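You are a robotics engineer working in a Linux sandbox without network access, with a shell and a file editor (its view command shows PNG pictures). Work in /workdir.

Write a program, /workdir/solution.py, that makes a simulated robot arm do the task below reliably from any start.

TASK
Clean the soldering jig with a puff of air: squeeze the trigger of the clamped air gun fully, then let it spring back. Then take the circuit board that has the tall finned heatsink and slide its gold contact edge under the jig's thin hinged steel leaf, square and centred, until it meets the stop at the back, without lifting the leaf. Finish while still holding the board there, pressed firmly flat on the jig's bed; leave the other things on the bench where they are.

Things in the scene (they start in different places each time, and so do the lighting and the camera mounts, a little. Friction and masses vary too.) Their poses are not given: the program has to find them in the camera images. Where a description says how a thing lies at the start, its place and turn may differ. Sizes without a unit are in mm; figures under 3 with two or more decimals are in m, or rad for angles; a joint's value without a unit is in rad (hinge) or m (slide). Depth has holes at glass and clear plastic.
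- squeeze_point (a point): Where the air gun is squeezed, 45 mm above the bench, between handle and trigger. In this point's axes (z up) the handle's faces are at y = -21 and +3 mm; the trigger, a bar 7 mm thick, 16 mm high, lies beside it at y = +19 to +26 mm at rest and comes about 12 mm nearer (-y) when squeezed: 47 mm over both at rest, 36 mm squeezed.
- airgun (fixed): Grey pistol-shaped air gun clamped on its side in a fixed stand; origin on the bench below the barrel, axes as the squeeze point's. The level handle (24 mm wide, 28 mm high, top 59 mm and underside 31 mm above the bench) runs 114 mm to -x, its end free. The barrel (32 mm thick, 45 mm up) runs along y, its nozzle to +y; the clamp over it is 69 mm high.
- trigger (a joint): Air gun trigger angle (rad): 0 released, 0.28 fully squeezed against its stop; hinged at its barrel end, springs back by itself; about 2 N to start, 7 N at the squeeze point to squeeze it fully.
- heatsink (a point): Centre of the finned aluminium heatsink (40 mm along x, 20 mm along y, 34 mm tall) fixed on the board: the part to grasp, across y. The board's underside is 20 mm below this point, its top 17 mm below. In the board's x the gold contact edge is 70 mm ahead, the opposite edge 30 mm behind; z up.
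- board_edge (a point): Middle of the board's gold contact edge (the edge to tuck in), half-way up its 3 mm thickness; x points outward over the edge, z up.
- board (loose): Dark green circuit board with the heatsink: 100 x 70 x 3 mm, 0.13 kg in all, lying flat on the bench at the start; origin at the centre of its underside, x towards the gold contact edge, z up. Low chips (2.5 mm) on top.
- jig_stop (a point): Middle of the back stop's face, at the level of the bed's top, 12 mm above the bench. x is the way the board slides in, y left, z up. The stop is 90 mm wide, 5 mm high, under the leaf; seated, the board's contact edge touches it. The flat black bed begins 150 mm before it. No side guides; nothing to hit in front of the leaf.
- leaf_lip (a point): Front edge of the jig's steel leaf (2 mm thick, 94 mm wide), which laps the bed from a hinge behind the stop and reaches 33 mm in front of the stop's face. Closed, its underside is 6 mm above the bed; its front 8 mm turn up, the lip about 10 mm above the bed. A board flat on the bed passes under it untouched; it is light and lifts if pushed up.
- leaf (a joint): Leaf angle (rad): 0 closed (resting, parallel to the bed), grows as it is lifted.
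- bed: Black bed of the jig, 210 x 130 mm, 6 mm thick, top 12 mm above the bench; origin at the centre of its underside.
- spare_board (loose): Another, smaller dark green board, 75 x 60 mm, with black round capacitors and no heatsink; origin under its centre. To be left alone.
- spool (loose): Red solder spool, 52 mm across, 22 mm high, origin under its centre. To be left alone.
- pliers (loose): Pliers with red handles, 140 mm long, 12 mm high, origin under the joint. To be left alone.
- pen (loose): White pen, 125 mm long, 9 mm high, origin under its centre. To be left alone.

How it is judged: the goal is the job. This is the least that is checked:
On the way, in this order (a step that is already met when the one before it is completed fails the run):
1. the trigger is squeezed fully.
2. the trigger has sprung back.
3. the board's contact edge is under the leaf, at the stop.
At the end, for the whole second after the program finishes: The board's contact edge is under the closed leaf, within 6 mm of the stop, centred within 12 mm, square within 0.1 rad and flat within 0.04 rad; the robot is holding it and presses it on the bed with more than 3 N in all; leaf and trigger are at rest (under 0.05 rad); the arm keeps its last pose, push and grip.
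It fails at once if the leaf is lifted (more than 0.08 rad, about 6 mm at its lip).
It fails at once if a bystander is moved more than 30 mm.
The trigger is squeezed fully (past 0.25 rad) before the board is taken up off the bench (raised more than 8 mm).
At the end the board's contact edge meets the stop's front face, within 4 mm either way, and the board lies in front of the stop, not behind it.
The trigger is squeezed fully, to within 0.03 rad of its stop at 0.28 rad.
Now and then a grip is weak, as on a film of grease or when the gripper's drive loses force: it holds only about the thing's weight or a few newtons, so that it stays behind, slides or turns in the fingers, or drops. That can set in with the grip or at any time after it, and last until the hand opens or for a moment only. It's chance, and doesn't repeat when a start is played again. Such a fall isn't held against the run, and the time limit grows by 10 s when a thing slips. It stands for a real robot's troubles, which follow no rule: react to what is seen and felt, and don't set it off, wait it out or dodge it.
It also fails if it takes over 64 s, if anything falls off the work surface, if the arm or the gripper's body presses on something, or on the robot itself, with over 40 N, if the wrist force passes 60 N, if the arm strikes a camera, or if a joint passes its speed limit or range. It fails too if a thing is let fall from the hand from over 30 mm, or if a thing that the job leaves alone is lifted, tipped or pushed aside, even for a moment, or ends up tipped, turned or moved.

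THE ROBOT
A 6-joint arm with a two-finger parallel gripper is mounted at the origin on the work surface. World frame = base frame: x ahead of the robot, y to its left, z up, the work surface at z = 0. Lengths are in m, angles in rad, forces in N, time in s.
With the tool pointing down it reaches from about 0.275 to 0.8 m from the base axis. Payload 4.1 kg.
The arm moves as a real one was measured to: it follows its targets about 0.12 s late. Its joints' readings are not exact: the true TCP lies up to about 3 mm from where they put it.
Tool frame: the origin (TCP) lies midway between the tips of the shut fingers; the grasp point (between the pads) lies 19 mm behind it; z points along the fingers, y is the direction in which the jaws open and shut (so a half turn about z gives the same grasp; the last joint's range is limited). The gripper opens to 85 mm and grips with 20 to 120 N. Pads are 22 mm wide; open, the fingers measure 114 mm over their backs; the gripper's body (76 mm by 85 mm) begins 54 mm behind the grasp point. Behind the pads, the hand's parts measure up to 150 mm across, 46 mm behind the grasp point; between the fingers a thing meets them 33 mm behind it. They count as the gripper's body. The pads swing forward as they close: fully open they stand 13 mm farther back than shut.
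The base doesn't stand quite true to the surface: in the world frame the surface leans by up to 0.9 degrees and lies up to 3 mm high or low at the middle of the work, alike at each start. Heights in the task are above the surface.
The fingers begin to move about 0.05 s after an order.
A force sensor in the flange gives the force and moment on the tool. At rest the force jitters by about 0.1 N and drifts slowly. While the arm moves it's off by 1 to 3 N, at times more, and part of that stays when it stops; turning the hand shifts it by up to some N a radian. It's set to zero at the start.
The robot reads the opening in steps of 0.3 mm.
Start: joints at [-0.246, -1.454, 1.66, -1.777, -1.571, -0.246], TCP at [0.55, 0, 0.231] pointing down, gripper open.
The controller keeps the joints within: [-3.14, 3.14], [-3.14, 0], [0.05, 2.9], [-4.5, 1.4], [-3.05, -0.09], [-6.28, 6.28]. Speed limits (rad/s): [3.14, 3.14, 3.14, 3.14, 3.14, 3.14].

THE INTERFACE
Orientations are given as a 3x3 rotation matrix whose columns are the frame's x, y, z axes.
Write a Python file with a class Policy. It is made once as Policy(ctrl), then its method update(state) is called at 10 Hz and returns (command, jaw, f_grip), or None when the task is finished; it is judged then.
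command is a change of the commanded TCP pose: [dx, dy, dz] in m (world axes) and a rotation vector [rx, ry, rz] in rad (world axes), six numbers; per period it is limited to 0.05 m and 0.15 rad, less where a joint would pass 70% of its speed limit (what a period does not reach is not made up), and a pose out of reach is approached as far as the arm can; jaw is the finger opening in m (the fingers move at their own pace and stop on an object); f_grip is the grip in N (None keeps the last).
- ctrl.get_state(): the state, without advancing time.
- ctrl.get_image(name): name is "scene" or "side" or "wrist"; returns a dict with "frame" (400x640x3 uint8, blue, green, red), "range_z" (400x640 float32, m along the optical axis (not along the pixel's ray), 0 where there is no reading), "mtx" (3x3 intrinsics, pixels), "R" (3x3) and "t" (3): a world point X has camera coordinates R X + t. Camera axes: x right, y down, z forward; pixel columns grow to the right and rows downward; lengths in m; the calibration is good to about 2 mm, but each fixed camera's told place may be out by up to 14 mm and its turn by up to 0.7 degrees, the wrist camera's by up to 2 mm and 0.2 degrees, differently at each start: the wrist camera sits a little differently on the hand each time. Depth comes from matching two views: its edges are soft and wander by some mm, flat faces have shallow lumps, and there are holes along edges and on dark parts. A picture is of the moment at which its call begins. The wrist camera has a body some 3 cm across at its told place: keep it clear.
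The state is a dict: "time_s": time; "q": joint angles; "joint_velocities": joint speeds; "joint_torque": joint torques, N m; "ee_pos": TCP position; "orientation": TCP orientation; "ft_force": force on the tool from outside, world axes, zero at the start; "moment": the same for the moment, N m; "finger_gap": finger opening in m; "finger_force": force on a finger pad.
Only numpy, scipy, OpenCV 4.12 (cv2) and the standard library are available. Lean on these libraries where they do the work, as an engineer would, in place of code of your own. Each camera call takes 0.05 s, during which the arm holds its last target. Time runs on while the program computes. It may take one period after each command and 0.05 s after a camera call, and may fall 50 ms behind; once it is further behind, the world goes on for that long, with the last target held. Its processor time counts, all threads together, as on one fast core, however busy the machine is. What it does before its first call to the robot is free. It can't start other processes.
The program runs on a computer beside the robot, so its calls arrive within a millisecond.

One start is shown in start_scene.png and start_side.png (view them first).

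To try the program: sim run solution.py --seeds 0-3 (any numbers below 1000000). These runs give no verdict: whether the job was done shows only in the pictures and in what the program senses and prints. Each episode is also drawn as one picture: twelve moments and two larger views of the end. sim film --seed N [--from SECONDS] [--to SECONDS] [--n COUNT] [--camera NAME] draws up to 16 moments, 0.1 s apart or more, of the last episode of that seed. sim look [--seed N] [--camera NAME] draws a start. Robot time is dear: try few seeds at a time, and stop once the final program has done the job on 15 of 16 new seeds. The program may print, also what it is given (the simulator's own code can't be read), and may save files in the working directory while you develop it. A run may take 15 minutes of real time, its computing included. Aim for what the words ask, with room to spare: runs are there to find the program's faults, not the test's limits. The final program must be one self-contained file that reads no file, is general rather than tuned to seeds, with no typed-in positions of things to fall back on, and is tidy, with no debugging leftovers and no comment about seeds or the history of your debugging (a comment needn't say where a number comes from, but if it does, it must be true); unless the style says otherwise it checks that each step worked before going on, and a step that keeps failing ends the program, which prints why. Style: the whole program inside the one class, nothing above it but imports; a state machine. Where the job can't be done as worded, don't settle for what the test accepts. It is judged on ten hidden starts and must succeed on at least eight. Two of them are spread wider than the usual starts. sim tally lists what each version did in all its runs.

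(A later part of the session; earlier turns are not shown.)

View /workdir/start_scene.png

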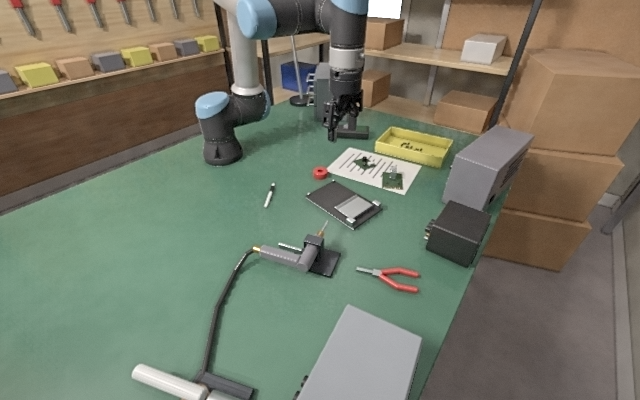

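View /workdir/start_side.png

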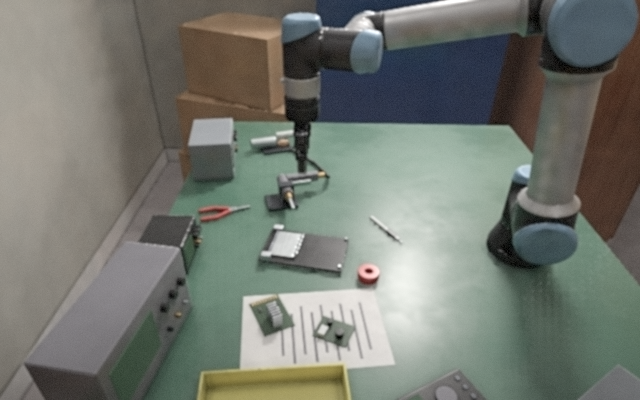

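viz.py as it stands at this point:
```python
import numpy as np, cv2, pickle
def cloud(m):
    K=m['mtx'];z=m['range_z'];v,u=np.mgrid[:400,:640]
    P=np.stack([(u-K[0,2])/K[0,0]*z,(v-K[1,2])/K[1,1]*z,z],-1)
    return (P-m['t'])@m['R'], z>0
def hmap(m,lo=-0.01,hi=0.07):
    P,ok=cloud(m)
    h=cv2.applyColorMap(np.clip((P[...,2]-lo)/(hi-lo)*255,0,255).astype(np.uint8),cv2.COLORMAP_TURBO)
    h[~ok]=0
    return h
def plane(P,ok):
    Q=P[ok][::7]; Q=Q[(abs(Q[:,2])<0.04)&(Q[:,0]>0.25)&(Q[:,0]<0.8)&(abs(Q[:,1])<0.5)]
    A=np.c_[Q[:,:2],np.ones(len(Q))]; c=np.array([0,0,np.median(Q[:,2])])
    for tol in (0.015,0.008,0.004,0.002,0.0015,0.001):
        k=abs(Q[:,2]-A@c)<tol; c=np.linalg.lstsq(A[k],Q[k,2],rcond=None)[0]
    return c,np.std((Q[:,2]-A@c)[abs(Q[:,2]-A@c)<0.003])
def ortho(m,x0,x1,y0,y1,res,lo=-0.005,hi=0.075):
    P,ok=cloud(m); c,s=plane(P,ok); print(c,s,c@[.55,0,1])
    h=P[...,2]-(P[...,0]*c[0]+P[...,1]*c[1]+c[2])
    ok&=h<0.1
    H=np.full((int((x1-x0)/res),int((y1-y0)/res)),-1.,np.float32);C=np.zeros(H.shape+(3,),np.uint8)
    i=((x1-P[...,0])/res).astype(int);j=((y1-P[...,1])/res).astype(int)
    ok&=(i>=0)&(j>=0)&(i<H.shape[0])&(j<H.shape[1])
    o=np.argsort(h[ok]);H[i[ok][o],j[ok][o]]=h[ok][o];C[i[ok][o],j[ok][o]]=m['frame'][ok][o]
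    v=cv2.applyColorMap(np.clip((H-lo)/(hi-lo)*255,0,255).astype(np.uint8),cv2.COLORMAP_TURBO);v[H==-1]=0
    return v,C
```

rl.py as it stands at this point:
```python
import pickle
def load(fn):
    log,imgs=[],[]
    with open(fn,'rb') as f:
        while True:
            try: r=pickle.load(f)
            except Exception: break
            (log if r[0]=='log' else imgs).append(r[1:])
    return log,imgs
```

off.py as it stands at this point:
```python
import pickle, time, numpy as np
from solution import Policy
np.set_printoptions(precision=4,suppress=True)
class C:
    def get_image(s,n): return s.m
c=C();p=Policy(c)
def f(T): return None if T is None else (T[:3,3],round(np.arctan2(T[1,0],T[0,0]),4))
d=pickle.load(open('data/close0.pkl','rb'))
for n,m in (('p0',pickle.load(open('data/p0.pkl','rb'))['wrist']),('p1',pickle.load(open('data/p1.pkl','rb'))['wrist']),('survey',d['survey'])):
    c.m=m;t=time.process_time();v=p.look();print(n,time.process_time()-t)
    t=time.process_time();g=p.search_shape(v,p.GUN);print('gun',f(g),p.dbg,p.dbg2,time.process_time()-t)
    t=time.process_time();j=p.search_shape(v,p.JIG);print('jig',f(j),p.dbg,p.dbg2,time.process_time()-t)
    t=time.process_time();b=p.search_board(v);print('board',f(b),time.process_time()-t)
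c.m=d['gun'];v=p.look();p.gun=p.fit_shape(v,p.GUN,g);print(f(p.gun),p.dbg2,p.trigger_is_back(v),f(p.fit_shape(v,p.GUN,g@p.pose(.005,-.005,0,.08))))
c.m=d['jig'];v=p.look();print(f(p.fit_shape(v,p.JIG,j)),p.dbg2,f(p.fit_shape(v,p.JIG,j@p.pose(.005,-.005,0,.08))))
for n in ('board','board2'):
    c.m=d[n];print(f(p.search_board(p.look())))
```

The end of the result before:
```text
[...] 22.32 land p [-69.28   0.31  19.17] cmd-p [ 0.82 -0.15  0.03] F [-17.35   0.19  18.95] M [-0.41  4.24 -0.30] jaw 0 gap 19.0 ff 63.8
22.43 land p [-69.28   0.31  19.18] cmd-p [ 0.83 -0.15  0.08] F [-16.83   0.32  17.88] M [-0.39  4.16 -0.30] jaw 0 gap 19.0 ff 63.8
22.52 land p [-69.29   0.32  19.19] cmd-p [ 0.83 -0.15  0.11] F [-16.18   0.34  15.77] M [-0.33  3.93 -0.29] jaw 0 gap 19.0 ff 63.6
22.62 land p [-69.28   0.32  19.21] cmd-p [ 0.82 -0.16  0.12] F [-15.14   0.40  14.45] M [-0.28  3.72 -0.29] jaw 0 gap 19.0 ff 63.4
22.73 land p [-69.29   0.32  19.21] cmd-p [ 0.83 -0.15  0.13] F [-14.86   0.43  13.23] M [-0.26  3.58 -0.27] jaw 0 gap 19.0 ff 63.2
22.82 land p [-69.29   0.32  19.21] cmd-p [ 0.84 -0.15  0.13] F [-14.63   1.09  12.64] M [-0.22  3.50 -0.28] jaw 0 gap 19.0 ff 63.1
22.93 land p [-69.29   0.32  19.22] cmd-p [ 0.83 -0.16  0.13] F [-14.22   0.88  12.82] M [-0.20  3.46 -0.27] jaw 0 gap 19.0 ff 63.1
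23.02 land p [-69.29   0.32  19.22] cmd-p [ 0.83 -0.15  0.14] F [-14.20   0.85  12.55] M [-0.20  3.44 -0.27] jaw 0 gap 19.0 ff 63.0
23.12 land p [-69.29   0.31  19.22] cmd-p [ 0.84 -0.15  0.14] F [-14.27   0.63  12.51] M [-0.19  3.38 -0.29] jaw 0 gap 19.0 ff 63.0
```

```bash
cd /workdir; cp $(ls -t data/run*|head -1) data/good0.pkl; python3 -c "
from viz import *
from rl import load
log,imgs=load('data/good0.pkl')
print([(round(i[0]['time_s'],1),i[1]) for i in imgs])
rows=[np.hstack([i[2]['frame'],hmap(i[2],0,0.1)]) for i in (imgs[5],imgs[7],imgs[8],imgs[9])]
cv2.imwrite('m.png',np.vstack(rows))
"
```

View /workdir/m.png

```text
[(0.9, 'survey'), (3.0, 'sight_gun'), (7.1, 'release_trigger'), (8.9, 'sight_jig'), (10.9, 'sight_board'), (13.0, 'grasp'), (13.9, 'carry'), (16.0, 'carry'), (19.0, 'land'), (23.2, 'land')]
```

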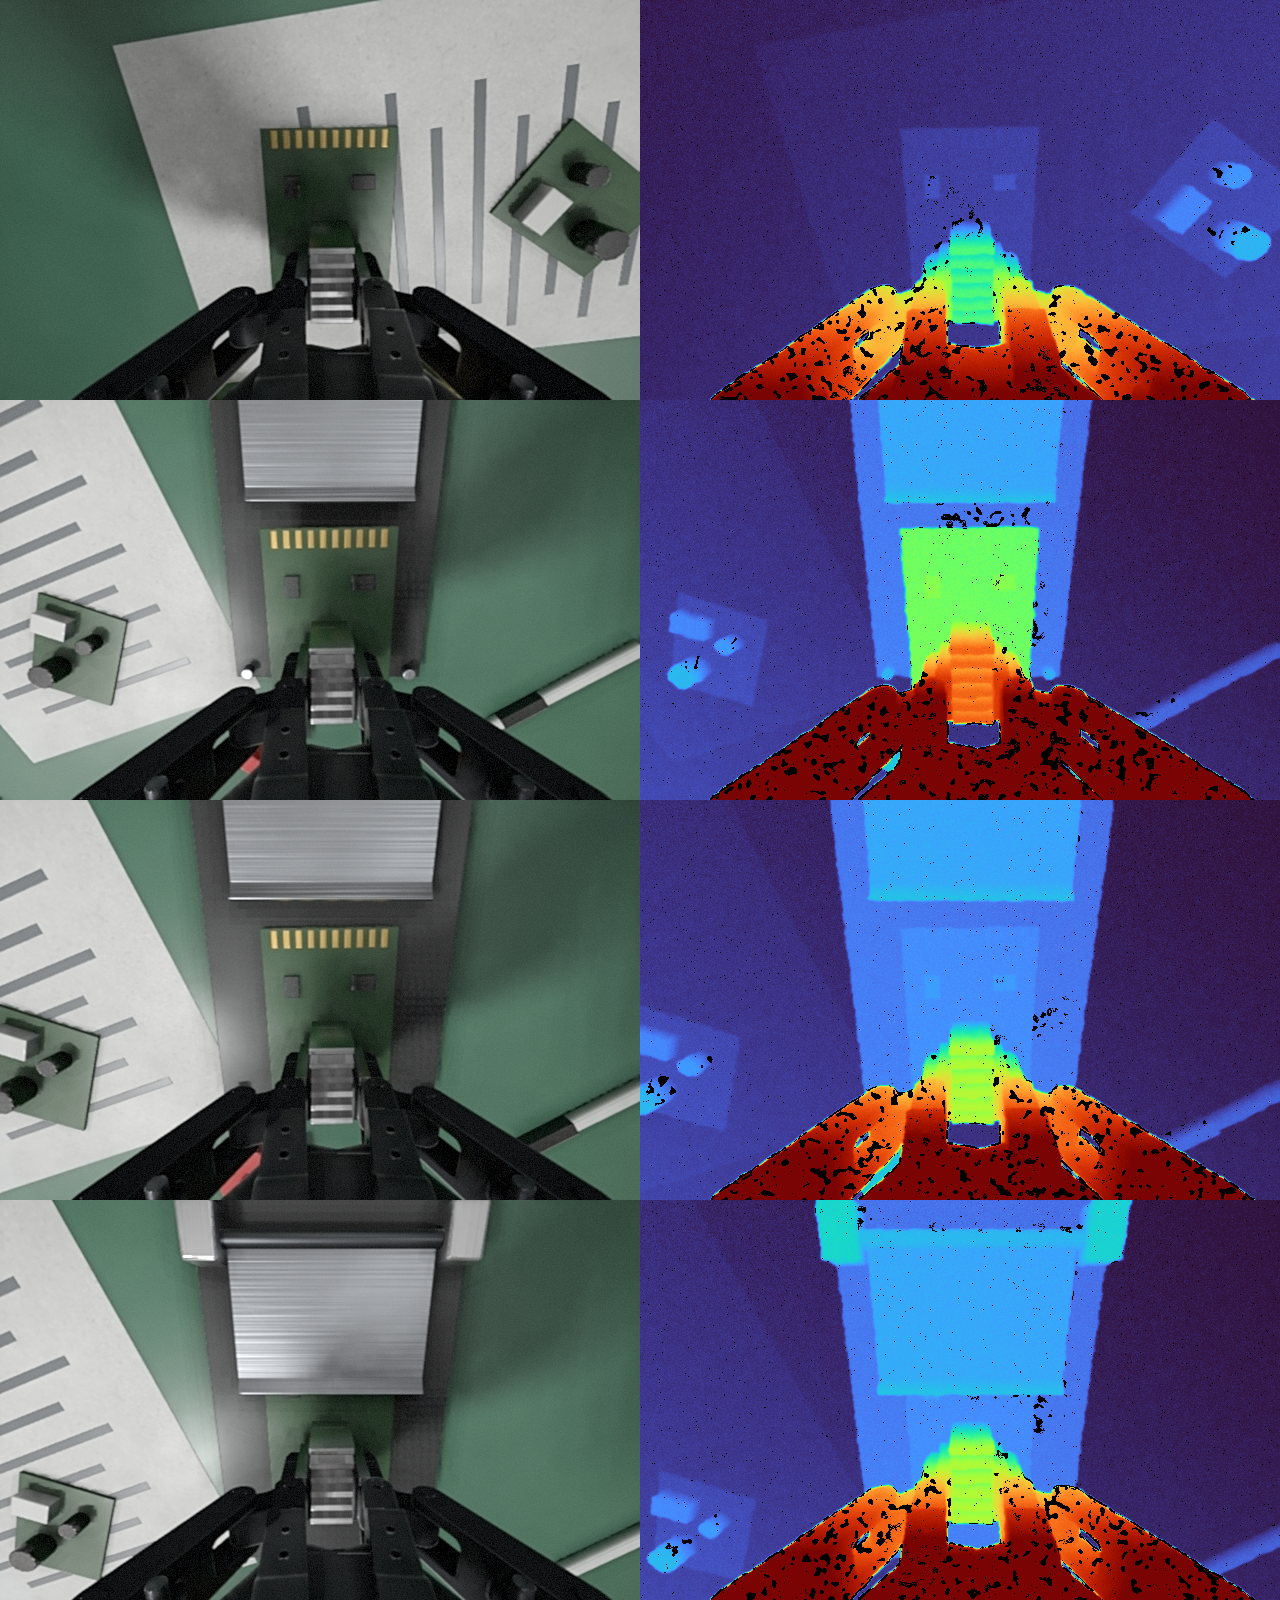

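```bash
cd /workdir; for s in $(seq 10 33); do sim look --seed $s --camera wrist; done | awk '{print $2}' > l.txt; python3 -c "
import cv2,numpy as np
im=[cv2.resize(cv2.imread(f.strip()),(480,300),interpolation=cv2.INTER_AREA) for f in open('l.txt')]
for k,i in enumerate(im): cv2.putText(i,str(k+10),(220,290),0,.7,(0,255,255),2)
cv2.imwrite('m.png',np.vstack([np.hstack(im[i:i+4]) for i in range(0,24,4)]))
"
python3 -c "
from viz import *
d=pickle.load(open('data/p0.pkl','rb'))
a,b=ortho(d['side'],0.25,1.0,-0.6,0.7,0.005)
P,ok=cloud(d['side']);c,s=plane(P,ok);h=P[...,2]-(P[...,0]*c[0]+P[...,1]*c[1]+c[2])
for n,(u,v) in dict(scope_top=(100,290),scope_a=(172,258),scope_b=(85,385),blk=(175,228),tray=(280,372)).items(): print(n,P[v,u],h[v,u])
"
```

View /workdir/m.png

```text
[-0.01439355  0.00474797 -0.00116954] 0.0015163332729079943 -0.009085993345716756
scope_top [0.91062415 0.334521   0.1605019 ] 0.17319026104886673
scope_a [0.80822099 0.24532931 0.15736154] 0.16899943089496425
scope_b [0.87396316 0.50272276 0.13106062] 0.14242267714440565
blk [0.8708019  0.04030129 0.07713738] 0.09064949657105727
tray [0.59652719 0.40438319 0.02338809] 0.031223772525254514
```

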